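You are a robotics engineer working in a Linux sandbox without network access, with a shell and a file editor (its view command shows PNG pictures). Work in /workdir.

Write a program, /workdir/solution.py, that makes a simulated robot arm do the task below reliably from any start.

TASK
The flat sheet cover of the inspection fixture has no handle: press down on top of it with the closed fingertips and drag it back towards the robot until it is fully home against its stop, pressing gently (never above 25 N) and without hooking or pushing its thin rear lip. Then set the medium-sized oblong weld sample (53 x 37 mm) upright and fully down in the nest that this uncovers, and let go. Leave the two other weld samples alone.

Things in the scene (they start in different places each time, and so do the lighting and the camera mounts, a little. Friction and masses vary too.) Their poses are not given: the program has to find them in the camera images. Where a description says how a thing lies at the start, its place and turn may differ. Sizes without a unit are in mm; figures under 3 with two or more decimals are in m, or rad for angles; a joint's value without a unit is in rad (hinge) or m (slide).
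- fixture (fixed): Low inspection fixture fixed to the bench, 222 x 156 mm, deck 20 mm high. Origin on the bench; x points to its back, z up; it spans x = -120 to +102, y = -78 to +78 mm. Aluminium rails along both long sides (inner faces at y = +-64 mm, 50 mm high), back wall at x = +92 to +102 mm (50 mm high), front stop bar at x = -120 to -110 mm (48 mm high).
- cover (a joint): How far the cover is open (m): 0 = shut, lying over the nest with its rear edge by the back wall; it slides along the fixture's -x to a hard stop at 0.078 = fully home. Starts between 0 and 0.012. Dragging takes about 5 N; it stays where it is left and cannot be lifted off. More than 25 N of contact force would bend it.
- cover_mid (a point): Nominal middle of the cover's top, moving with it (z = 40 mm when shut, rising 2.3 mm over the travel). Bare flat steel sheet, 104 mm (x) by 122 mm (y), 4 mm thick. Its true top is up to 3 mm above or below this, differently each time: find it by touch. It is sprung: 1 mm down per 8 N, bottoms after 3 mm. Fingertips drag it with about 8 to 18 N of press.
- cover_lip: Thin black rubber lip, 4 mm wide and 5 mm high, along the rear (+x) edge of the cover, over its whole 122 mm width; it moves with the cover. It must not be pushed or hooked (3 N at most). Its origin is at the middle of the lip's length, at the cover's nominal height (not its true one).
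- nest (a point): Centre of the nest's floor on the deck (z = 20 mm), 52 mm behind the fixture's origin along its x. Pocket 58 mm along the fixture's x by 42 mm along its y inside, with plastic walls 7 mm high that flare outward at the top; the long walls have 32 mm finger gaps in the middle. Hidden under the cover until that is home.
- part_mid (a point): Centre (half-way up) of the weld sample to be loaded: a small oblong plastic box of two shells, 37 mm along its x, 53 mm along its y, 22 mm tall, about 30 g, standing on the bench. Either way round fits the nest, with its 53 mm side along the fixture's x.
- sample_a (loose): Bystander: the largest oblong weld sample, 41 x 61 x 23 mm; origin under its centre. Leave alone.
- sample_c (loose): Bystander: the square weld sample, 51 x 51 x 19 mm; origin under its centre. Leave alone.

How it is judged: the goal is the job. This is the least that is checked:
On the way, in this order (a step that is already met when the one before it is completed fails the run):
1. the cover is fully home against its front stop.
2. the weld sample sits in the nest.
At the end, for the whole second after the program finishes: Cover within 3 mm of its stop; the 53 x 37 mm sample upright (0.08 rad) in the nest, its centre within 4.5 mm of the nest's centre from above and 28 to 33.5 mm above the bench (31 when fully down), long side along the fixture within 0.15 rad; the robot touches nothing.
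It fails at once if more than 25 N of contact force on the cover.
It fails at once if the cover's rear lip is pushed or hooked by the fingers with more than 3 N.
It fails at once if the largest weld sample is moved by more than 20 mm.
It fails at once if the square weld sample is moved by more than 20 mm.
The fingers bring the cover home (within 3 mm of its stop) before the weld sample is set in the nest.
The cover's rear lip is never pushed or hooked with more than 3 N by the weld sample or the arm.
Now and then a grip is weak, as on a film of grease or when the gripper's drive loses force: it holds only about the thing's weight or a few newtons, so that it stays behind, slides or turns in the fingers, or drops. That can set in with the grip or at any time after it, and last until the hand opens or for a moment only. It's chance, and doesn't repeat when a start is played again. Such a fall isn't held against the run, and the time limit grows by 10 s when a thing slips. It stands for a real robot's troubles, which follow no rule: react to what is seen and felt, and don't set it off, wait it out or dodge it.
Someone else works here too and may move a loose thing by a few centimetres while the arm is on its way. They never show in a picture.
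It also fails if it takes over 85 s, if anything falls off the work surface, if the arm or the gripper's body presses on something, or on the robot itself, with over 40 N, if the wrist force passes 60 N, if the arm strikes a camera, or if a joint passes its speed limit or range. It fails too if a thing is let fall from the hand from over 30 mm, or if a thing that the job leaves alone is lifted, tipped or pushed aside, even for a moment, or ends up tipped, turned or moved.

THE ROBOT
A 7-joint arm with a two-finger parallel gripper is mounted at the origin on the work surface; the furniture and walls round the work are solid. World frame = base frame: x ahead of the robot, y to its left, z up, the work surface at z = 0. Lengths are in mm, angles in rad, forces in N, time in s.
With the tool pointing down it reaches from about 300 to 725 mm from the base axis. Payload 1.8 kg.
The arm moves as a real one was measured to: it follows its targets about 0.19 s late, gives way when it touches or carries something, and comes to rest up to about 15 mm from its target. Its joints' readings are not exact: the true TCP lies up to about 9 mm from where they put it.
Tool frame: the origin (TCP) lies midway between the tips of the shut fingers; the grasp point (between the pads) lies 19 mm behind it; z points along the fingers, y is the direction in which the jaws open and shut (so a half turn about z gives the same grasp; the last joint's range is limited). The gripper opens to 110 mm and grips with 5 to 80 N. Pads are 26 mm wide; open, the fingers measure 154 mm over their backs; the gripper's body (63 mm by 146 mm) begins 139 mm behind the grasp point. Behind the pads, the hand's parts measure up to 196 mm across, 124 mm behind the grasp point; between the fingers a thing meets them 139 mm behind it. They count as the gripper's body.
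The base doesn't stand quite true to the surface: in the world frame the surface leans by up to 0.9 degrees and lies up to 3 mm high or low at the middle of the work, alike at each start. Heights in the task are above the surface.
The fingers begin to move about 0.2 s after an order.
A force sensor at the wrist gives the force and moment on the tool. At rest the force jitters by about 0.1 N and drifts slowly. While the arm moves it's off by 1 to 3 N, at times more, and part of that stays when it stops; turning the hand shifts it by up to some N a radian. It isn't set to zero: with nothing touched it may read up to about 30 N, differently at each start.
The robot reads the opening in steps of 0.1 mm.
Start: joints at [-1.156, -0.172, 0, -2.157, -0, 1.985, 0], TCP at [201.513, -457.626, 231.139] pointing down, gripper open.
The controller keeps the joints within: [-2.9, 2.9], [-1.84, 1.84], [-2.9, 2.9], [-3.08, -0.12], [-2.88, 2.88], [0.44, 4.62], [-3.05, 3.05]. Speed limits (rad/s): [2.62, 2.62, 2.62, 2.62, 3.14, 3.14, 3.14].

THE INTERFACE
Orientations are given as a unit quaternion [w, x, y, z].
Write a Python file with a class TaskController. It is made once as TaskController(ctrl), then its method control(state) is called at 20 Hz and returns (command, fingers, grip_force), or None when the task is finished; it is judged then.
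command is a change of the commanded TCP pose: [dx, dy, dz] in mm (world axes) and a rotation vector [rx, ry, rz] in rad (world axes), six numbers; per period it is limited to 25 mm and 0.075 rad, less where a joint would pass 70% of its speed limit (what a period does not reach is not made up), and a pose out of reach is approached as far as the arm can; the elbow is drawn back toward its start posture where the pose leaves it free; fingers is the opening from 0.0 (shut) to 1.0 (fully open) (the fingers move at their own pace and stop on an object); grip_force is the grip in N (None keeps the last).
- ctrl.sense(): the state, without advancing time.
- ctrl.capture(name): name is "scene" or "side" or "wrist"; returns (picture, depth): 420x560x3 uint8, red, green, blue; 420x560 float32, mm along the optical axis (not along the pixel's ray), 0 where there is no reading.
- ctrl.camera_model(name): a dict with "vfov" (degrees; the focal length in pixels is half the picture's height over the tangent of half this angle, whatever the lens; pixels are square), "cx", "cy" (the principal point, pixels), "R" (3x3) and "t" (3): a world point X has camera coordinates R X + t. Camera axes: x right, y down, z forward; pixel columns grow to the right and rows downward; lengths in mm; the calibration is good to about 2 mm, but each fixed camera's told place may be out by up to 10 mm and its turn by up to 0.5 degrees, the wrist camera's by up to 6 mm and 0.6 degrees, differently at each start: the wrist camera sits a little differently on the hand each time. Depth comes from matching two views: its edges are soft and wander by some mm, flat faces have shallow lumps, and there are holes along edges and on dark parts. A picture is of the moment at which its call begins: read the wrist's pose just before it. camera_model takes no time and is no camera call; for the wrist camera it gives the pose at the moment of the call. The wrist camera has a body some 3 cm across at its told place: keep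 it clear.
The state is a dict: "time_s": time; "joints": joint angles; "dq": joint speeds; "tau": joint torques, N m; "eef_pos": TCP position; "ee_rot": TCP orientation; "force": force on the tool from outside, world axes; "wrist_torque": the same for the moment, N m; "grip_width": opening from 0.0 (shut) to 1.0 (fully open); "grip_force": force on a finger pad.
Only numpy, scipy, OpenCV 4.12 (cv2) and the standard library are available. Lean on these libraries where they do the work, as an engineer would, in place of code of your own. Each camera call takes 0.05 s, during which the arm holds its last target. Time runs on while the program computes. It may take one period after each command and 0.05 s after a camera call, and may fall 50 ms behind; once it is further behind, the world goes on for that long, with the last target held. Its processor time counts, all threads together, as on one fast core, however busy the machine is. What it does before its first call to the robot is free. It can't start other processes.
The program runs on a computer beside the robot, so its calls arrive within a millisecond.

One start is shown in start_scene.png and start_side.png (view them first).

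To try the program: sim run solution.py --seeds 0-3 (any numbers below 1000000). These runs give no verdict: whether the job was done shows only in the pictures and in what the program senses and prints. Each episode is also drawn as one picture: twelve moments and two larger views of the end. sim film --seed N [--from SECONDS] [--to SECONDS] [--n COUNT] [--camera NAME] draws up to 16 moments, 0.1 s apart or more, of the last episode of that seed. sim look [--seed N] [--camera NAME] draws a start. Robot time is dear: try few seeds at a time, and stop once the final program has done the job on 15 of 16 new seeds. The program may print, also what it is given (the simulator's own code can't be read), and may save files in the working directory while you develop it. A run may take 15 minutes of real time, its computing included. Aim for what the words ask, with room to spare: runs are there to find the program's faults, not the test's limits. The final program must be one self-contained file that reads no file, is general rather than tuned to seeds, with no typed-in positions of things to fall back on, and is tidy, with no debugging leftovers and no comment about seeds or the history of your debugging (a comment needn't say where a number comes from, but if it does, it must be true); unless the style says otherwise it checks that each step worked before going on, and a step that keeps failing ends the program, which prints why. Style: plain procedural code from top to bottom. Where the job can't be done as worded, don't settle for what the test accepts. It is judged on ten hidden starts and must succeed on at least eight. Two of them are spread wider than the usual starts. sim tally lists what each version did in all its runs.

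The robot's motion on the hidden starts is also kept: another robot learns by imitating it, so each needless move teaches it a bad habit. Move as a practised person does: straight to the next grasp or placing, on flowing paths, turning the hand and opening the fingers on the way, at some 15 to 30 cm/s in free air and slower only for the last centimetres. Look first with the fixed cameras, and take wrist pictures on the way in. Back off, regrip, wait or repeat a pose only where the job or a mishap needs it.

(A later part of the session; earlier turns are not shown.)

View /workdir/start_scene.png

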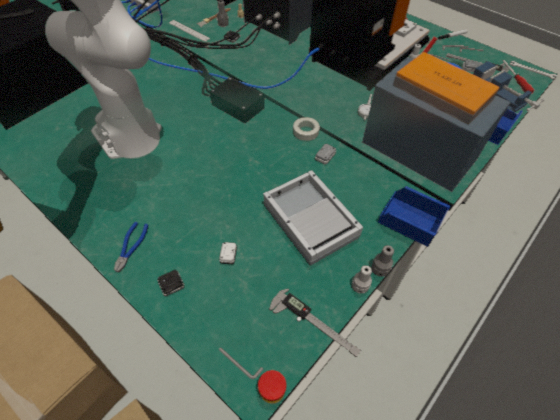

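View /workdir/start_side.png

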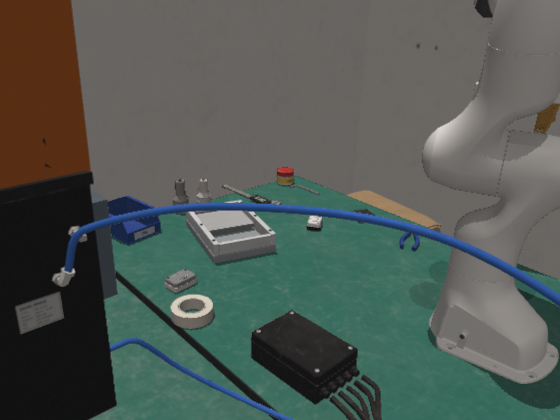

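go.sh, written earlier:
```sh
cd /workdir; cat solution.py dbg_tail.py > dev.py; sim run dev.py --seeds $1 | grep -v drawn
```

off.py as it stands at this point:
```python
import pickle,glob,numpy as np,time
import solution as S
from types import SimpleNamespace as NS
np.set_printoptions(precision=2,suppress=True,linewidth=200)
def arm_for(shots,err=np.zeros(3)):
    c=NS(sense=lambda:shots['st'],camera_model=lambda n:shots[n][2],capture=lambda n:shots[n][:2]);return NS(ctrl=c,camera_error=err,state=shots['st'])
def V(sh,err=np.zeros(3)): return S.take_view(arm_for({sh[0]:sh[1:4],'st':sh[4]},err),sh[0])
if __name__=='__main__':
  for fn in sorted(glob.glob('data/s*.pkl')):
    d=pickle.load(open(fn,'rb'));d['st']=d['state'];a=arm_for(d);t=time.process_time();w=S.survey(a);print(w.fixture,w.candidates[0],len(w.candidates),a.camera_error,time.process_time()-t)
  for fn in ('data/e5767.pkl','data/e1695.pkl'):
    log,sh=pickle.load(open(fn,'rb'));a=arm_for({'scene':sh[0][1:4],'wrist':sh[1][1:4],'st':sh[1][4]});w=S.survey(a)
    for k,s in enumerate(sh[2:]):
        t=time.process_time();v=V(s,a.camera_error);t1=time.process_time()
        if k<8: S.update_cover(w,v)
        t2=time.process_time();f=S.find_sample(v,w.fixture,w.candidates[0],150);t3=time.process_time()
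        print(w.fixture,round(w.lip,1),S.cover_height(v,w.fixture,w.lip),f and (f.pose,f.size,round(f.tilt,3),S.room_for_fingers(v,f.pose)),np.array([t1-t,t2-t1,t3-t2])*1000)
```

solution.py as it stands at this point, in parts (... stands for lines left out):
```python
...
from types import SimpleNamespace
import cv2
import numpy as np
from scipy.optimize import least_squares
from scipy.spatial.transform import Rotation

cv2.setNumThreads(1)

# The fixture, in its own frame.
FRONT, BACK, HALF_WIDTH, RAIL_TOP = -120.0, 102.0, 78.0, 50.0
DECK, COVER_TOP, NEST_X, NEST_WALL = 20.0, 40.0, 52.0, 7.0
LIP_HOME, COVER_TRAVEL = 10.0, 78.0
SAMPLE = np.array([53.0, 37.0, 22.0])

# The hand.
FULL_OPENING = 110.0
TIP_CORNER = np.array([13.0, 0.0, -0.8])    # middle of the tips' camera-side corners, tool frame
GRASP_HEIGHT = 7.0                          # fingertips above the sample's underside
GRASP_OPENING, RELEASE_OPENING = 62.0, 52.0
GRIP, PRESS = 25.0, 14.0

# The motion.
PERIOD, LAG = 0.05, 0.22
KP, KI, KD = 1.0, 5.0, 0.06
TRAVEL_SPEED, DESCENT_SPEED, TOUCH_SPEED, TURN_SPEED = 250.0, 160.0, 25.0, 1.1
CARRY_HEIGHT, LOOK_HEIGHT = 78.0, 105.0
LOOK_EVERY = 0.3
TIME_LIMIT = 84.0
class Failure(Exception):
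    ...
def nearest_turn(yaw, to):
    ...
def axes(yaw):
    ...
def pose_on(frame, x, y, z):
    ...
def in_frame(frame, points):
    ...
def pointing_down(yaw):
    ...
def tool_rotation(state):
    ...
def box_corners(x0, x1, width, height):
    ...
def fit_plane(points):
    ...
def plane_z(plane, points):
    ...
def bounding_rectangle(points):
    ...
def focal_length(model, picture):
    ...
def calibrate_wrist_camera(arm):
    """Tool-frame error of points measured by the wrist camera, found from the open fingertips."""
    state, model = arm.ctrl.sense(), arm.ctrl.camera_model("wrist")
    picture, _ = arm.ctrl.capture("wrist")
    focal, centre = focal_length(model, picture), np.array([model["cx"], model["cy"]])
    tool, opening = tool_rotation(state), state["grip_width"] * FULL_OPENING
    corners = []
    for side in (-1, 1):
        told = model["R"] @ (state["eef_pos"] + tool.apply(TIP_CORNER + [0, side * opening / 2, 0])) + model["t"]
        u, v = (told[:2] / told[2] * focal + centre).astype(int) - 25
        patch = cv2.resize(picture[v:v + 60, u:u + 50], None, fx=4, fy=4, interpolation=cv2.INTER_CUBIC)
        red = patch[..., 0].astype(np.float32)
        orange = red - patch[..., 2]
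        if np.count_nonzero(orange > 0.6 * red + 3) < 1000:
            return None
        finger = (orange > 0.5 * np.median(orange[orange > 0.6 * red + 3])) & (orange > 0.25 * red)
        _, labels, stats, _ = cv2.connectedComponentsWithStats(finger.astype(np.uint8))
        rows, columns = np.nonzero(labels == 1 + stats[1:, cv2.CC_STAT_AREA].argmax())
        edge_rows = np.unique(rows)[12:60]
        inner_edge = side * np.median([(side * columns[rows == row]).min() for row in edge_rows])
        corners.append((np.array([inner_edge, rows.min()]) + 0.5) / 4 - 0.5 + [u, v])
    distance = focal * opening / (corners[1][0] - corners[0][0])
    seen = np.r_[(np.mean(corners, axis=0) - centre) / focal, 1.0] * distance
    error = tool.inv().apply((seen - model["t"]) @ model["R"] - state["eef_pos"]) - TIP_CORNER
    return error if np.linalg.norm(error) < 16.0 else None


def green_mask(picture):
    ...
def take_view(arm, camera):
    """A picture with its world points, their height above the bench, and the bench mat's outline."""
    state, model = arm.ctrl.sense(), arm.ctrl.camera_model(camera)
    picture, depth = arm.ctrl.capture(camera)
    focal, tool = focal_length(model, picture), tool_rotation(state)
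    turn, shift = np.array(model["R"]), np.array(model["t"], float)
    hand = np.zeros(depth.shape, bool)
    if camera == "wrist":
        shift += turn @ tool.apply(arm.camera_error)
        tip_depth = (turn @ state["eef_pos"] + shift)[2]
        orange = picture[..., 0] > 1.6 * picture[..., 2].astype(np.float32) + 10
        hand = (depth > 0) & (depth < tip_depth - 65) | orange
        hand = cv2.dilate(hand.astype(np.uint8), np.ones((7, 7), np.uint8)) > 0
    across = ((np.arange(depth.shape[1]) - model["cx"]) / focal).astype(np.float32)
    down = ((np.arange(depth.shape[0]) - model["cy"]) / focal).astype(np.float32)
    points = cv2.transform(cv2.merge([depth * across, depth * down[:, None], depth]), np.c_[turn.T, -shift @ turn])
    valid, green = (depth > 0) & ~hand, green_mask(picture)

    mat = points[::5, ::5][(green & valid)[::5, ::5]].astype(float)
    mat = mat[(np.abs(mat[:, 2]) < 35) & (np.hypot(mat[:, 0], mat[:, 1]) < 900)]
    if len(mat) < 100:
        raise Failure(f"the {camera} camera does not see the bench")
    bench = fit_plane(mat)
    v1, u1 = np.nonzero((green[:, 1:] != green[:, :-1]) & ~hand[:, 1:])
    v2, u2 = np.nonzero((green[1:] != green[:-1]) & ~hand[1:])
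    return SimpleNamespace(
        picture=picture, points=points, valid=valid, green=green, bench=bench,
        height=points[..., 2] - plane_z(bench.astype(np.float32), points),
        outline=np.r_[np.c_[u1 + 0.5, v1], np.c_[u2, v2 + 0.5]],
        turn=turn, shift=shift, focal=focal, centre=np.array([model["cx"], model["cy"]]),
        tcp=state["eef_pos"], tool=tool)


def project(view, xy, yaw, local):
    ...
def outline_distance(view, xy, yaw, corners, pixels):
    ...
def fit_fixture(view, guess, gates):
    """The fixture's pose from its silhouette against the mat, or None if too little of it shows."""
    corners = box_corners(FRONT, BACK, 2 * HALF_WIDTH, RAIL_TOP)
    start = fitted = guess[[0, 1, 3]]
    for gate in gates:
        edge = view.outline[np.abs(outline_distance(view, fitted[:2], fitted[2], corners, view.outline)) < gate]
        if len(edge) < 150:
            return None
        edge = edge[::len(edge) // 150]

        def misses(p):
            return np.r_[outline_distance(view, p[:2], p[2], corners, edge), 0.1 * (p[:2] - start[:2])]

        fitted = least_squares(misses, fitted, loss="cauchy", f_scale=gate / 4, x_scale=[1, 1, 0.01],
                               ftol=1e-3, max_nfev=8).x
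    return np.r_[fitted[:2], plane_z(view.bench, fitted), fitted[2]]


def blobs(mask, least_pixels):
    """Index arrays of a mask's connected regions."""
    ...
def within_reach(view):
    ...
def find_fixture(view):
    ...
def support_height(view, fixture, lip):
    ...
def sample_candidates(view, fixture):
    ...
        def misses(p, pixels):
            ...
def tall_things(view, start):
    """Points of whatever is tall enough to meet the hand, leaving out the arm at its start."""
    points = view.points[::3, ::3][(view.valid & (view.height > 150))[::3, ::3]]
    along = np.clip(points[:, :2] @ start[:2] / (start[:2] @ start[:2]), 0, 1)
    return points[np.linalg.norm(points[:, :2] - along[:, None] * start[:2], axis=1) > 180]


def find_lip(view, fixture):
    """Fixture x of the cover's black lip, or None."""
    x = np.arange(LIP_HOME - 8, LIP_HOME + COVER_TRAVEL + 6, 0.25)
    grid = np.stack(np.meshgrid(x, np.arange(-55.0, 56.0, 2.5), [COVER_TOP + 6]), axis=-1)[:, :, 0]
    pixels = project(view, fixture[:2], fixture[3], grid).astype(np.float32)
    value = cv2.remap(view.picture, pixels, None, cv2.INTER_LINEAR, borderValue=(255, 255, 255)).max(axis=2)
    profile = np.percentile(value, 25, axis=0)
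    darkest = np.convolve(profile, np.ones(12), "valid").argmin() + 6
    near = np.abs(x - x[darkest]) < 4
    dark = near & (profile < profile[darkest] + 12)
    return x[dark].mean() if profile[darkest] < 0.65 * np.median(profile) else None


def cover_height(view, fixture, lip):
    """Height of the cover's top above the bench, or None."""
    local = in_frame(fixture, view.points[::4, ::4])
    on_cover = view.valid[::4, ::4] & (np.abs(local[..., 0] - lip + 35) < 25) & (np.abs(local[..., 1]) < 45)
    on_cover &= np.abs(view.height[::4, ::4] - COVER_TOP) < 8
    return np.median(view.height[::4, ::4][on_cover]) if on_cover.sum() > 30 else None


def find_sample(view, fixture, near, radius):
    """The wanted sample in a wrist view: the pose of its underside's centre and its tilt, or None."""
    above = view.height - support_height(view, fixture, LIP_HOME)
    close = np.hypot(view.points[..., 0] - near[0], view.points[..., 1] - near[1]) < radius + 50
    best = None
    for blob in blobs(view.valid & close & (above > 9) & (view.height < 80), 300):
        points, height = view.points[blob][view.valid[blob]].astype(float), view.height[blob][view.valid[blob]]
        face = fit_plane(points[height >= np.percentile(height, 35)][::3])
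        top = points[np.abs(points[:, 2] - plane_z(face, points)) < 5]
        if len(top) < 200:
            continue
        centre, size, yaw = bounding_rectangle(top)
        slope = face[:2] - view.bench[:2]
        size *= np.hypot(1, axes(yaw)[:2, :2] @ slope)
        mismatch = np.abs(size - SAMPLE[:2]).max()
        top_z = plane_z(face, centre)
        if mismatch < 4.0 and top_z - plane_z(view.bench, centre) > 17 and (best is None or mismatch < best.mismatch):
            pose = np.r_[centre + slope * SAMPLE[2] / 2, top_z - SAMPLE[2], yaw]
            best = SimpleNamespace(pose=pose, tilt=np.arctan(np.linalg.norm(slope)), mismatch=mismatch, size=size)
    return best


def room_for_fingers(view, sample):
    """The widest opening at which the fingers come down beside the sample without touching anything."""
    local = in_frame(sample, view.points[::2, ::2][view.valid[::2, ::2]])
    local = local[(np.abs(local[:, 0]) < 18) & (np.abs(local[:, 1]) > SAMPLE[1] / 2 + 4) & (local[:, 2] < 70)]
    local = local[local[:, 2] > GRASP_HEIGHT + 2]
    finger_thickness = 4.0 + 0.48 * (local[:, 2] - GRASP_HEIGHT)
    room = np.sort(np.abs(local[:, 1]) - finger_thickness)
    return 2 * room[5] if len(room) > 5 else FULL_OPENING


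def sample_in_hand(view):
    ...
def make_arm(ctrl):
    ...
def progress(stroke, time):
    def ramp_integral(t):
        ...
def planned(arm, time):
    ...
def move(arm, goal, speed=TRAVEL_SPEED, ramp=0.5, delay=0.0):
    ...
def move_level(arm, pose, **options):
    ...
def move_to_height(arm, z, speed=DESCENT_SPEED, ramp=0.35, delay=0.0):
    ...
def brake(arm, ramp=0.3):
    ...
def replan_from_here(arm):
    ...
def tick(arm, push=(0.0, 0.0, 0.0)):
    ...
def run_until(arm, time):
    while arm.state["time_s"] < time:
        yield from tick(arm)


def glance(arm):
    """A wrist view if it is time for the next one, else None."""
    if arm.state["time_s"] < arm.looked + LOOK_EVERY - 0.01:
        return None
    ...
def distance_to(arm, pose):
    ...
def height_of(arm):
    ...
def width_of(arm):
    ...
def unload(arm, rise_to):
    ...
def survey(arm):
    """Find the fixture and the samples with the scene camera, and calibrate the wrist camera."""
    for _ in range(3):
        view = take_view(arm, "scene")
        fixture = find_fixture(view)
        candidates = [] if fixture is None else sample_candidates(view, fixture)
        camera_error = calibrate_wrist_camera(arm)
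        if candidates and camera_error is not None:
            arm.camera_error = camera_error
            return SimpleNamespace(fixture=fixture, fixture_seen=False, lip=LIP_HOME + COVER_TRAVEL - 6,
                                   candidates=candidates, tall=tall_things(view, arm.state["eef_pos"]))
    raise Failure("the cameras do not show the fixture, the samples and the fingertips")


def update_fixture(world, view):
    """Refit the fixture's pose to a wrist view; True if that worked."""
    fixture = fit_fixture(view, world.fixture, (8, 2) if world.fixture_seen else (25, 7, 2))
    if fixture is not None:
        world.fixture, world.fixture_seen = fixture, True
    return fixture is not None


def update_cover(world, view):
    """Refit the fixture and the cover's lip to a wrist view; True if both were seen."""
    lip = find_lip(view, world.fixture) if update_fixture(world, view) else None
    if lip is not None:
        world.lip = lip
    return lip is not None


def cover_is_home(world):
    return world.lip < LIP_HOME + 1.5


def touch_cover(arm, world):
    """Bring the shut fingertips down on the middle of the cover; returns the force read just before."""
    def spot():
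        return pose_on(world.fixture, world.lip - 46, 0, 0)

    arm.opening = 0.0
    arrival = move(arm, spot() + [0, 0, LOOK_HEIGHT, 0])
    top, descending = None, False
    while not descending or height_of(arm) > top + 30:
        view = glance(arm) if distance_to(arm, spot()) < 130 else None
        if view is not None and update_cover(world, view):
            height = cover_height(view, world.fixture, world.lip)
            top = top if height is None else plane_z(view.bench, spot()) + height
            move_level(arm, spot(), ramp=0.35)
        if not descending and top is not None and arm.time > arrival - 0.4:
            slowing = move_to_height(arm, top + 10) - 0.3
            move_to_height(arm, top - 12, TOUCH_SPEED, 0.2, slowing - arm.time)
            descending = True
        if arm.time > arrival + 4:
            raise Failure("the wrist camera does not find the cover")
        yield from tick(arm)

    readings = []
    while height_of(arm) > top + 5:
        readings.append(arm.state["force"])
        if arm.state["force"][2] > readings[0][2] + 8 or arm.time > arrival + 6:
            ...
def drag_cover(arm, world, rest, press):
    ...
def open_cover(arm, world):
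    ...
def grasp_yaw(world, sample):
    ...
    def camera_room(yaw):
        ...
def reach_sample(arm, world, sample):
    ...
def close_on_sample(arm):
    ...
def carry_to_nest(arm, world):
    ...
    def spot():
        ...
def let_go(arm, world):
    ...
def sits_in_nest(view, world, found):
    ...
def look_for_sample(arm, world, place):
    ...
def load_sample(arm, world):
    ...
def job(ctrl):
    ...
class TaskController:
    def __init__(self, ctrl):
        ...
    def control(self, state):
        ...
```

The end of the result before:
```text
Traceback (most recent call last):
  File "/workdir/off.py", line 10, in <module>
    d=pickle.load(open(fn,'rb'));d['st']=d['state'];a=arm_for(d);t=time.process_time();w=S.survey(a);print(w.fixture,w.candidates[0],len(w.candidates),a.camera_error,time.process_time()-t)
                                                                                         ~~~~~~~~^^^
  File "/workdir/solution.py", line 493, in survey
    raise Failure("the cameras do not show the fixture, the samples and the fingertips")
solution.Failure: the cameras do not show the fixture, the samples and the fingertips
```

```bash
cd /workdir; cat > t.py <<'E'
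from off import *
d=pickle.load(open(sorted(glob.glob('data/s*.pkl'))[0],'rb'));d['st']=d['state'];a=arm_for(d)
v=S.take_view(a,'scene');print(v.bench,len(v.outline));print(S.find_fixture(v),S.calibrate_wrist_camera(a))
raised = S.within_reach(v) & (v.height > 32) & (v.height < 70)
print([S.bounding_rectangle(v.points[blob][v.valid[blob]]) for blob in S.blobs(raised, 800)])
print(S.pointing_down(.3).as_matrix())
E
python3 t.py
```

```text
[-0.    0.01  3.06] 7588
[570.6   68.15   3.39   0.25] None
[(array([115.58, 324.48]), array([183.71, 127.64]), np.float64(0.04812393259254471)), (array([558.18,  66.83]), array([229.35, 171.73]), np.float64(0.23280307294269162))]
[[ 0.96  0.3   0.  ]
 [ 0.3  -0.96 -0.  ]
 [ 0.    0.   -1.  ]]
```

```bash
cd /workdir; cat > t.py <<'E'
from off import *
import sys,cv2
def tr(f,e,a):
    if f.f_code.co_name=='calibrate_wrist_camera':
        if e=='return':
            L=f.f_locals;print(f.f_lineno,{k:L.get(k) for k in('u','v','corners','error')},np.count_nonzero(L['orange']>.6*L['red']+3),L['patch'][170,30],L['patch'][170,170]);P.append(L['patch'][...,::-1])
        return tr
P=[]
for fn in sorted(glob.glob('data/s*.pkl')):
    d=pickle.load(open(fn,'rb'));d['st']=d['state'];a=arm_for(d);sys.settrace(tr);S.calibrate_wrist_camera(a);sys.settrace(None)
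cv2.imwrite('a.png',np.hstack(P))
E
python3 t.py
```

View /workdir/a.png

```text
117 {'u': np.int64(332), 'v': np.int64(197), 'corners': [array([191.12, 225.62])], 'error': None} 106 [199 192 173] [101  73  40]
127 {'u': np.int64(332), 'v': np.int64(197), 'corners': [array([199.62, 227.12]), array([359.12, 228.88])], 'error': array([-3.76,  1.28, -0.87])} 8391 [193 193 179] [72 48 13]
127 {'u': np.int64(332), 'v': np.int64(197), 'corners': [array([196.12, 223.12]), array([358.88, 223.38])], 'error': array([ 0.6 , -0.06, -4.61])} 10690 [203 203 188] [75 51 15]
127 {'u': np.int64(332), 'v': np.int64(197), 'corners': [array([198.62, 228.12]), array([360.12, 227.38])], 'error': array([-2.82,  1.22, -3.57])} 8657 [170 173 162] [72 49 15]
127 {'u': np.int64(332), 'v': np.int64(197), 'corners': [array([197.88, 225.12]), array([362.12, 224.62])], 'error': array([ 0.06,  1.59, -6.82])} 8894 [166 167 156] [48 33 10]
127 {'u': np.int64(332), 'v': np.int64(197), 'corners': [array([199.62, 214.62]), array([360.38, 216.12])], 'error': array([ 5.17,  1.67, -0.77])} 12648 [208 214 208] [56 38 11]
127 {'u': np.int64(332), 'v': np.int64(197), 'corners': [array([198.38, 219.12]), array([357.62, 219.12])], 'error': array([2.13, 0.32, 0.77])} 1103 [182 184 177] [59 44 27]
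127 {'u': np.int64(332), 'v': np.int64(197), 'corners': [array([194.62, 223.88]), array([357.12, 223.62])], 'error': array([ 0.19, -1.15, -4.37])} 11323 [193 192 182] [57 38 11]
```

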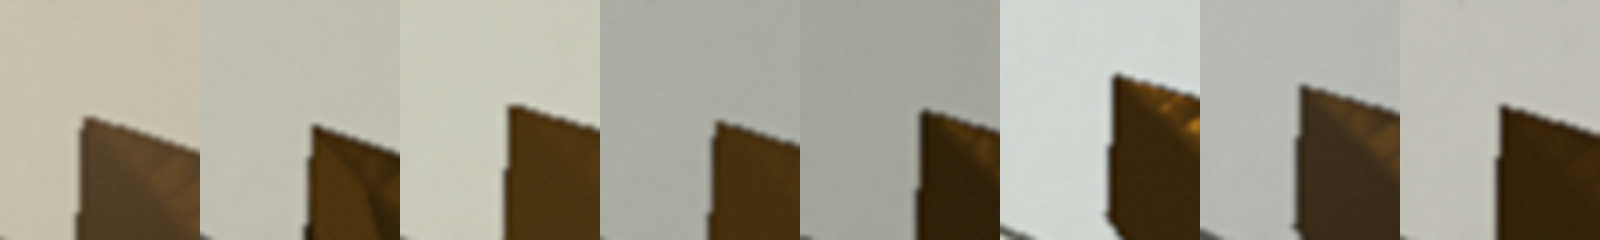

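```bash
cd /workdir; python3 - <<'E'
s=open('solution.py').read()
a=s.index('        patch = cv2.resize(picture[v');b=s.index('        _, labels, stats, _ = cv2.connectedComponentsWithStats(finger')
s=s[:a]+'''        window = np.s_[v:v + 50, u:u + 50]
        near, far = (depth[window] > 0) & (depth[window] < told[2] + 30), depth[window] > told[2] + 100
        if min(near.sum(), far.sum()) < 30:
            return None
        inside, outside = np.median(picture[window][near], axis=0), np.median(picture[window][far], axis=0)
        patch = cv2.resize(picture[window].astype(np.float32), None, fx=4, fy=4, interpolation=cv2.INTER_CUBIC)
        around = np.kron(cv2.dilate(near.astype(np.uint8), np.ones((9, 9), np.uint8)), np.ones((4, 4))) > 0
        finger = around & ((patch - (inside + outside) / 2) @ (inside - outside) > 0)
'''+s[b:]
s=s.replace('picture, _ = arm.ctrl.capture("wrist")','picture, depth = arm.ctrl.capture("wrist")').replace('np.unique(rows)[12:60]','np.unique(rows)[8:36]')
a=s.index('    hand = np.zeros(depth.shape, bool)');b=s.index('    across = ')
s=s[:a]+'''    centre, hand = np.array([model["cx"], model["cy"]]), np.zeros(depth.shape, np.uint8)
    if camera == "wrist":
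        shift += turn @ tool.apply(arm.camera_error)
        hand[(depth > 0) & (depth < (turn @ state["eef_pos"] + shift)[2] - 65)] = 1
        for side in (-1, 1):
            finger = (FINGER + [0, state["grip_width"] * FULL_OPENING / 2, 0]) * [1, side, 1]
            seen = (state["eef_pos"] + tool.apply(finger)) @ turn.T + shift
            cv2.fillConvexPoly(hand, cv2.convexHull(np.int32(seen[:, :2] / seen[:, 2:] * focal + centre + 0.5)), 1)
    hand = cv2.dilate(hand, np.ones((7, 7), np.uint8)) > 0
'''+s[b:]
s=s.replace('centre=np.array([model["cx"], model["cy"]]),\n        tcp','centre=centre, tcp')
s=s.replace('GRASP_HEIGHT = 7.0 ','FINGER = np.array([[x, y, z] for x in (-13, 14) for y, z in ((0, 0), (4, 0), (22, -25), (46, -90), (0, -90))])\nGRASP_HEIGHT = 7.0 ')
open('solution.py','w').write(s)
E
python3 off.py; cat > t.py <<'E'
from off import *
import cv2
T=[];P=[]
for fn in sorted(glob.glob('data/s*.pkl')):
    d=pickle.load(open(fn,'rb'));P.append(cv2.resize(d['wrist'][0][197:257,170:220,::-1],(210,240)))
for fn in ('data/e5767.pkl','data/e1695.pkl'):
    log,sh=pickle.load(open(fn,'rb'));a=arm_for({'scene':sh[0][1:4],'wrist':sh[1][1:4],'st':sh[1][4]});w=S.survey(a);R=[]
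    for k in(4,9,11):
        v=V(sh[k],a.camera_error);im=v.picture[...,::-1].copy();im[~v.valid,0]=160;o=v.outline.astype(int);im[o[:,1],o[:,0]]=(0,0,255);R.append(im)
    T.append(np.hstack(R))
cv2.imwrite('a.png',np.vstack(T+[np.hstack(P)]))
E
python3 t.py
```

View /workdir/a.png

```text
[570.6   68.15   3.39   0.25] [571.84 -97.82   0.91  -0.02] 3 [-2.31 -4.24 -1.3 ] 0.12389791300000019
[436.8  -35.98  -6.38  -0.23] [ 571.29 -159.14   -8.89    1.77] 3 [-3.25  1.53 -1.13] 0.10293177500000006
[564.9  119.43  -4.39   0.05] [542.35 306.89  -3.16   1.65] 3 [ 0.69 -0.23 -4.6 ] 0.09982282600000003
[594.34  66.63  13.54  -0.28] [ 621.95 -178.02    9.06    1.17] 4 [-2.8   1.02 -3.03] 0.11620964499999986
[450.09 123.24   0.37  -0.07] [ 564.94 -275.09   -4.13    0.54] 3 [ 0.05  1.43 -6.13] 0.08768573699999993
[622.08  85.3    3.84  -0.12] [ 564.81 -280.82    1.37    2.96] 3 [5.09 1.42 0.3 ] 0.09808785600000003
[505.65  61.17   5.61  -0.23] [ 450.18 -100.63    4.48    0.46] 3 [ 2.12 -0.01  2.25] 0.07273314499999994
[562.72 117.76   7.7   -0.16] [377.48 224.5   10.3    1.95] 3 [ 0.1  -1.32 -3.68] 0.07413982000000008
[606.4   59.91   4.69  -0.27] 81.1 39.04938 (array([ 635.11, -185.8 ,    5.34,    1.17]), array([52.32, 34.86]), np.float64(0.01), 110.0) [15.72 11.07 15.57]
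[605.27  60.57   4.92  -0.26] 81.2 39.138565 (array([ 635.38, -184.33,    5.24,    1.2 ]), array([52.1, 34.7]), np.float64(0.003), 110.0) [13.62 11.34 14.84]
[604.51  61.22   5.    -0.26] 81.4 39.095833 None [11.39  9.46 14.3 ]
[603.76  61.78   4.79  -0.26] 81.5 37.471985 None [11.19  9.1  12.59]
[604.42  65.03   5.21  -0.27] 8.8 39.678047 None [10.87 10.58 10.09]
[604.26  64.45   5.96  -0.27] 9.9 41.284386 None [10.52  9.14  8.39]
[605.51  59.81   4.59  -0.26] 11.4 41.19937 (array([ 635.45, -185.3 ,    4.87,    1.16]), array([53.15, 33.47]), np.float64(0.007), 110.0) [10.73 10.99 14.79]
[604.78  62.67   4.69  -0.27] 12.7 41.304615 None [10.36 11.63 11.28]
[604.78  62.67   4.69  -0.27] 12.7 41.314873 (array([ 787.05, -253.12,   25.81,    1.1 ]), array([53.31, 37.82]), np.float64(0.001), np.float64(23.634888430235158)) [10.87  0.01 10.44]
[604.78  62.67   4.69  -0.27] 12.7 None (array([ 787.64, -251.21,   25.68,    1.13]), array([54.41, 38.7 ]), np.float64(0.005), np.float64(23.596887519273448)) [11.64  0.01 12.61]
[571.68  61.31   7.77   0.26] 85.5 38.571167 (array([ 573.35, -102.69,    9.08,    0.02]), array([52.23, 35.69]), np.float64(0.015), np.float64(126.09499053315048)) [11.7  14.32 13.47]
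[570.67  65.07   7.55   0.26] 85.6 38.543236 (array([ 574.21, -100.92,    8.44,    3.13]), array([49.65, 35.71]), np.float64(0.01), np.float64(127.26422622903958)) [11.04 11.24 14.09]
[570.86  64.06   7.46   0.26] 85.8 38.490936 (array([574.01, -99.98,   8.1 ,   3.1 ]), array([49.02, 37.8 ]), np.float64(0.018), np.float64(128.95783891824638)) [11.1   9.93 17.22]
[570.34  64.79   7.12   0.26] 85.8 36.942142 (array([573.47, -98.11,   7.61,   0.07]), array([51.44, 37.63]), np.float64(0.024), np.float64(40.09637997881548)) [11.59  9.01 15.54]
[569.86  66.84   6.95   0.26] 12.6 39.108276 (array([572.4 , -97.1 ,   7.28,   0.03]), array([49.58, 37.27]), np.float64(0.008), np.float64(38.47970020006455)) [10.01 11.74 14.63]
[569.85  66.89   7.59   0.24] 13.2 40.775475 (array([573.02, -97.49,   8.14,   3.13]), array([50.81, 38.22]), np.float64(0.01), np.float64(120.46270994627126)) [11.32 12.31 12.09]
[570.8   62.35   7.65   0.26] 16.8 40.78283 None [10.63 10.03 14.4 ]
[570.32  63.58   7.37   0.26] 17.8 40.71349 None [10.4  11.53 11.2 ]
[570.32  63.58   7.37   0.26] 17.8 40.60791 (array([ 571.74, -103.7 ,    6.35,    3.12]), array([50.46, 35.43]), np.float64(0.003), np.float64(123.33648154813679)) [11.87  0.01 11.97]
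[570.32  63.58   7.37   0.26] 17.8 40.715565 (array([ 571.06, -101.38,    6.32,    0.  ]), array([49.85, 35.79]), np.float64(0.005), np.float64(127.54825710519827)) [12.91  0.01 11.73]
```

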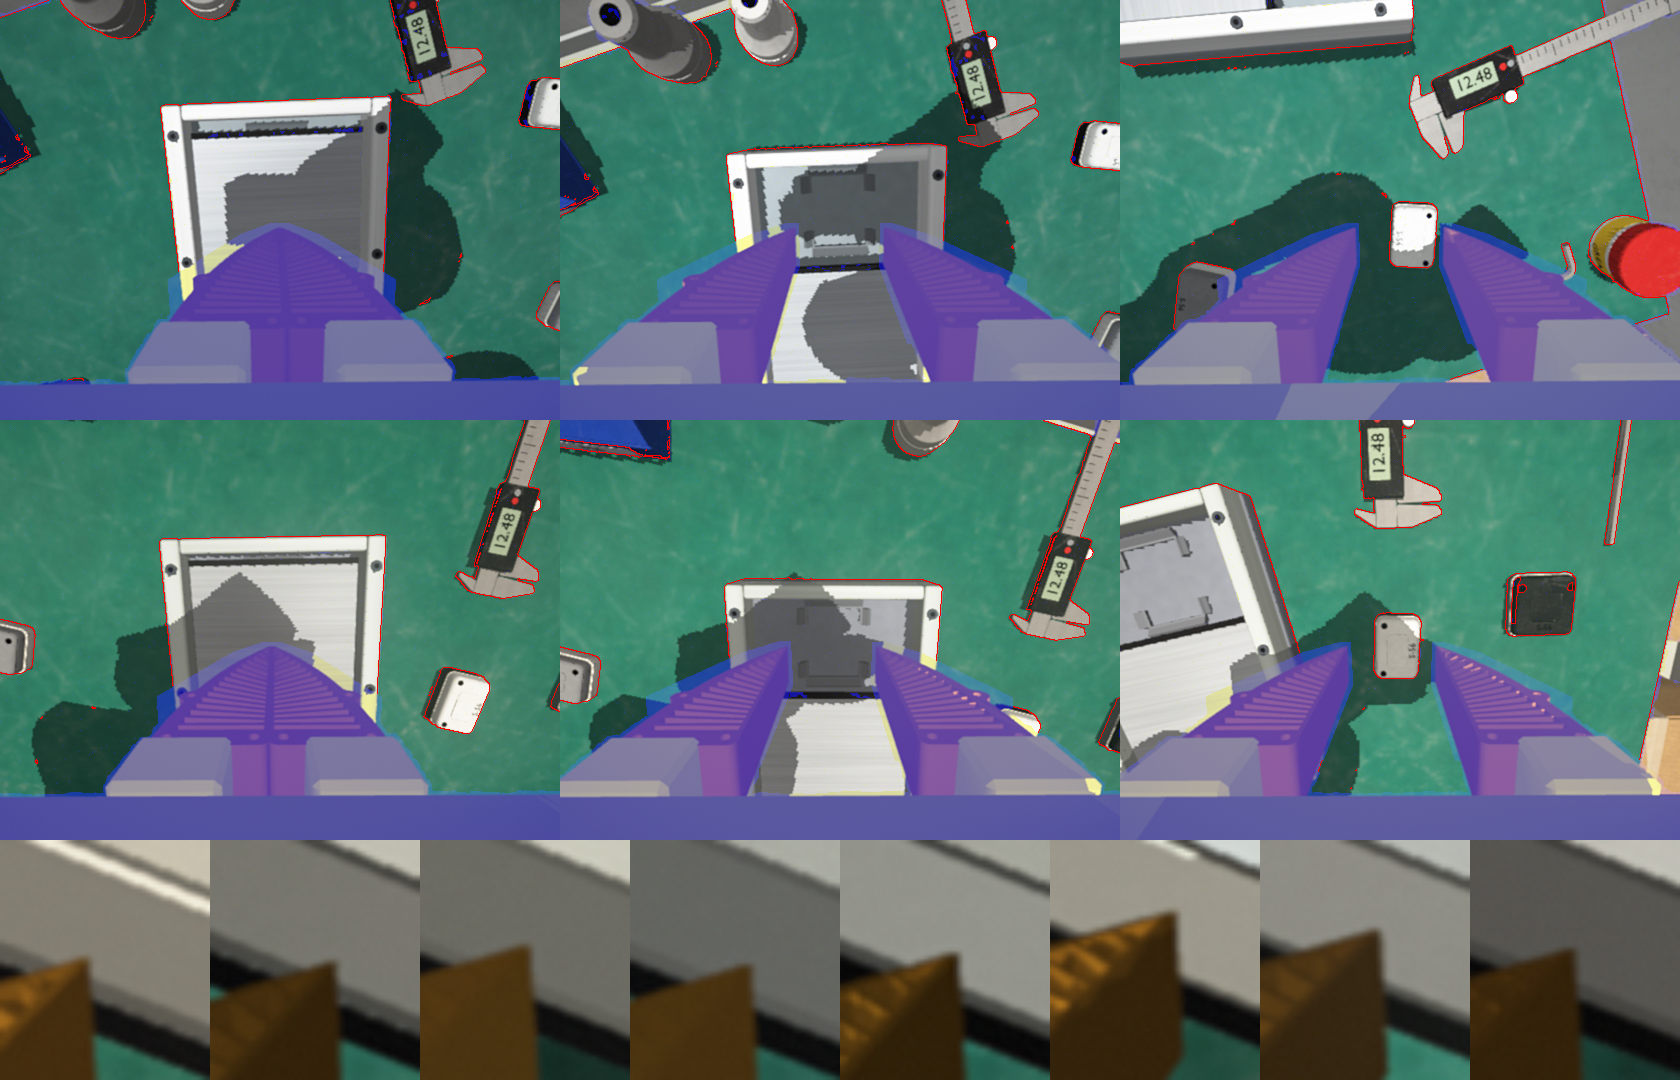

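```bash
cd /workdir; python3 - <<'E'
s=open('solution.py').read()
s=s.replace('''loss="cauchy", f_scale=gate / 4, x_scale=[1, 1, 0.01],
                               ftol=1e-3, max_nfev=8).x''','''loss="soft_l1", f_scale=gate / 4, x_scale=[1, 1, 0.01],
                               ftol=1e-4, max_nfev=20).x''')
s=s.replace('''def find_lip(view, fixture):
    """Fixture x of the cover's black lip, or None."""''','''def find_lip(view, fixture, top):
    """Fixture x of the black lip's middle, taken from its front edge, for a cover `top` high; or None."""''')
s=s.replace('[COVER_TOP + 6])','[top + LIP_HEIGHT])').replace('LIP_HOME, COVER_TRAVEL = 10.0, 78.0','LIP_HOME, LIP_WIDTH, LIP_HEIGHT, COVER_TRAVEL = 10.0, 4.0, 5.0, 78.0')
s=s.replace('np.arange(LIP_HOME - 8,','np.arange(LIP_HOME - 12,')
a=s.index('    near = np.abs(x - x[darkest])');b=s.index('def find_sample')
s=s[:a]+'''    if darkest < 24 or profile[darkest] > 0.65 * np.median(profile):
        return None
    rising = np.maximum.accumulate(profile[darkest::-1][:24])
    return np.interp((rising[0] + rising[-1]) / 2, rising, x[darkest::-1][:24]) + LIP_WIDTH / 2


def cover_height(view, fixture, lip):
    """Height of the cover's top above the bench, or None."""
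    local = in_frame(fixture, view.points[::4, ::4])
    on_cover = view.valid[::4, ::4] & (np.abs(local[..., 0] - lip + 35) < 25) & (np.abs(local[..., 1]) < 45)
    on_cover &= np.abs(view.height[::4, ::4] - COVER_TOP) < 8
    return np.median(view.height[::4, ::4][on_cover]) if on_cover.sum() > 30 else None


'''+s[b:]
a=s.index('def find_sample');b=s.index('def room_for')
s=s[:a]+'''def find_sample(view, fixture, near, radius):
    """The wanted sample in a wrist view: the pose of its underside's centre and its tilt, or None."""
    above = view.height - support_height(view, fixture, LIP_HOME)
    close = np.hypot(view.points[..., 0] - near[0], view.points[..., 1] - near[1]) < radius + 50
    best = None
    for blob in blobs(view.valid & close & (above > 9) & (view.height < 80), 300):
        points, height = view.points[blob][view.valid[blob]].astype(float), view.height[blob][view.valid[blob]]
        face = fit_plane(points[height >= np.percentile(height, 35)][::3])
        upper = np.abs(points[:, 2] - plane_z(face, points)) < 9
        if upper.sum() < 200 or view.cut_off[blob][view.valid[blob]][upper].sum() > 8:
            continue
        centre, size, yaw = bounding_rectangle(points[upper])
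        slope = face[:2] - view.bench[:2]
        size *= np.hypot(1, axes(yaw)[:2, :2] @ slope)
        mismatch, tilt = np.linalg.norm(size - SAMPLE[:2]), np.arctan(np.linalg.norm(slope))
        lift = np.median(above[blob][view.valid[blob]][upper]) - SAMPLE[2]
        plausible = -6 < lift < 9 + SAMPLE[0] / 2 * np.sin(tilt) and mismatch < 7
        if plausible and mismatch < np.linalg.norm(size - OTHER_SAMPLES, axis=1).min():
            if best is None or mismatch < best.mismatch:
                pose = np.r_[centre + slope * SAMPLE[2] / 2, plane_z(face, centre) - SAMPLE[2], yaw]
                best = SimpleNamespace(pose=pose, tilt=tilt, mismatch=mismatch, size=size)
    return best


'''+s[b:]
s=s.replace('SAMPLE = np.array([53.0, 37.0, 22.0])\n','SAMPLE = np.array([53.0, 37.0, 22.0])\nOTHER_SAMPLES = np.array([[61.0, 41.0], [51.0, 51.0]])\n')
s=s.replace('''    hand = cv2.dilate(hand, np.ones((7, 7), np.uint8)) > 0
''','''    hand = cv2.dilate(hand, np.ones((7, 7), np.uint8))
    cut_off = cv2.dilate(hand, np.ones((3, 3), np.uint8), borderValue=1) > 0
    hand = hand > 0
''').replace('valid=valid, green=green,','valid=valid, cut_off=cut_off, green=green,')
a=s.index('def update_cover');b=s.index('def cover_is_home')
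s=s[:a]+'''def update_cover(world, view):
    """Refit the fixture, the cover's height and its lip to a wrist view; True if all were seen."""
    lip = find_lip(view, world.fixture, world.cover_top) if update_fixture(world, view) else None
    top = None if lip is None else cover_height(view, world.fixture, lip)
    lip = None if top is None else find_lip(view, world.fixture, top)
    if lip is not None:
        world.lip, world.cover_top = lip, top
    return lip is not None


'''+s[b:]
s=s.replace('''            height = cover_height(view, world.fixture, world.lip)
            top = top if height is None else plane_z(view.bench, spot()) + height
''','''            top = plane_z(view.bench, spot()) + world.cover_top
''').replace('''COVER_TRAVEL - 6,
                                   candidates''','''COVER_TRAVEL - 6,
                                   cover_top=COVER_TOP, candidates''')
s=s.replace('''        yield from tick(arm)
    return rest
''','''        yield from tick(arm)
    # The touch shows how far off the camera's distances are, along its line of sight to the tips.
    too_high = top - 0.4 - height_of(arm)
    if abs(too_high) < 4:
        arm.camera_error = arm.camera_error - too_high * SIGHT_LINE
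    return rest
''').replace('FINGER = np','SIGHT_LINE = np.array([-0.26, 0.0, 1.0])    # from the wrist camera to those corners\nFINGER = np')
open('solution.py','w').write(s)
E
sed -i 's/,np.array(\[t1-t,t2-t1,t3-t2\])\*1000)/,np.array([t1-t,t2-t1,t3-t2]).round(3)*1000)/' off.py; python3 off.py | tail -20;  bash go.sh 0-1
```

```text
[606.39  59.89   4.69  -0.27] 81.0 39.049553 (array([ 635.83, -188.02,    5.34,    1.24]), array([55.84, 36.3 ]), np.float64(0.01), 110.0) [17. 24. 20.]
[605.43  61.2    4.93  -0.26] 81.1 39.13191 None [16. 18. 18.]
[604.51  61.22   5.    -0.26] 81.1 39.093006 None [15. 17. 17.]
[603.76  61.78   4.79  -0.26] 81.2 37.46962 None [15. 21. 20.]
[604.66  66.22   5.22  -0.26] 8.6 39.67695 None [16. 23. 12.]
[604.22  64.55   5.96  -0.27] 9.6 41.281708 None [15. 19.  8.]
[605.55  60.28   4.59  -0.26] 11.2 41.201714 (array([ 634.97, -186.93,    4.88,    1.16]), array([57.93, 35.67]), np.float64(0.007), 110.0) [ 9. 12. 11.]
[604.23  60.83   4.67  -0.27] 12.0 41.30877 None [10. 12. 13.]
[604.23  60.83   4.67  -0.27] 12.0 41.273983 (array([ 630.81, -187.08,    3.57,    1.16]), array([53.17, 36.92]), np.float64(0.012), np.float64(261.2260946043558)) [11.  0.  9.]
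[604.23  60.83   4.67  -0.27] 12.0 None (array([ 631.76, -185.71,    3.43,    1.23]), array([54.13, 36.33]), np.float64(0.003), np.float64(257.1091037459415)) [ 9.  0. 12.]
[571.65  61.43   7.77   0.25] 85.3 38.56769 (array([ 572.83, -103.57,    9.1 ,    0.01]), array([55.06, 38.34]), np.float64(0.015), np.float64(128.13766783276037)) [ 9. 14. 13.]
[570.58  65.39   7.55   0.26] 85.4 38.543236 (array([ 573.58, -102.27,    8.46,    3.14]), array([52.56, 40.01]), np.float64(0.01), np.float64(130.09442526147848)) [10. 14. 17.]
[570.78  64.35   7.46   0.26] 85.4 38.486034 (array([ 573.53, -101.89,    8.14,    3.12]), array([52.34, 42.52]), np.float64(0.018), np.float64(135.8196472610349)) [14. 16. 17.]
[570.34  64.8    7.12   0.26] 85.3 36.946945 (array([572.73, -99.97,   7.65,   0.05]), array([54.2 , 41.44]), np.float64(0.024), np.float64(122.85778870867885)) [12. 19. 20.]
[569.82  66.85   6.95   0.26] 12.5 39.108276 (array([572.44, -98.78,   7.3 ,   0.02]), array([51.51, 40.96]), np.float64(0.008), np.float64(123.68298445377297)) [13. 19. 14.]
[569.82  66.85   6.95   0.26] 12.5 40.75453 (array([573.47, -98.42,   8.16,   0.05]), array([53.79, 42.62]), np.float64(0.01), np.float64(123.12929063693801)) [13.  4. 13.]
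[570.77  62.36   7.65   0.26] 16.1 40.77299 None [15. 19. 15.]
[570.29  63.62   7.37   0.26] 16.7 40.725853 None [16. 18. 15.]
[570.29  63.62   7.37   0.26] 16.7 40.609276 (array([ 570.44, -103.62,    6.35,    3.08]), array([53.69, 36.82]), np.float64(0.003), np.float64(122.43425644558849)) [13.  0. 13.]
[570.29  63.62   7.37   0.26] 16.7 40.71157 (array([ 570.02, -101.17,    6.32,    3.14]), array([52.73, 37.19]), np.float64(0.005), np.float64(127.11367292276007)) [14.  0. 13.]
seed 0: ran (16.75 s)
  peaks (forces smoothed over 0.04 s; joint_speed as a share of its limit): {'wrist_N': 15.25, 'joint_speed': 0.52}
  printed:
    stopped: the cover has moved off its stop
    ID 5767
seed 1: ran (15.56 s, 0.06 s of it while the program computed)
  peaks (forces smoothed over 0.04 s; joint_speed as a share of its limit): {'wrist_N': 15.35, 'joint_speed': 0.21}
  printed:
    stopped: the cover has moved off its stop
    ID 1695
2 run
```

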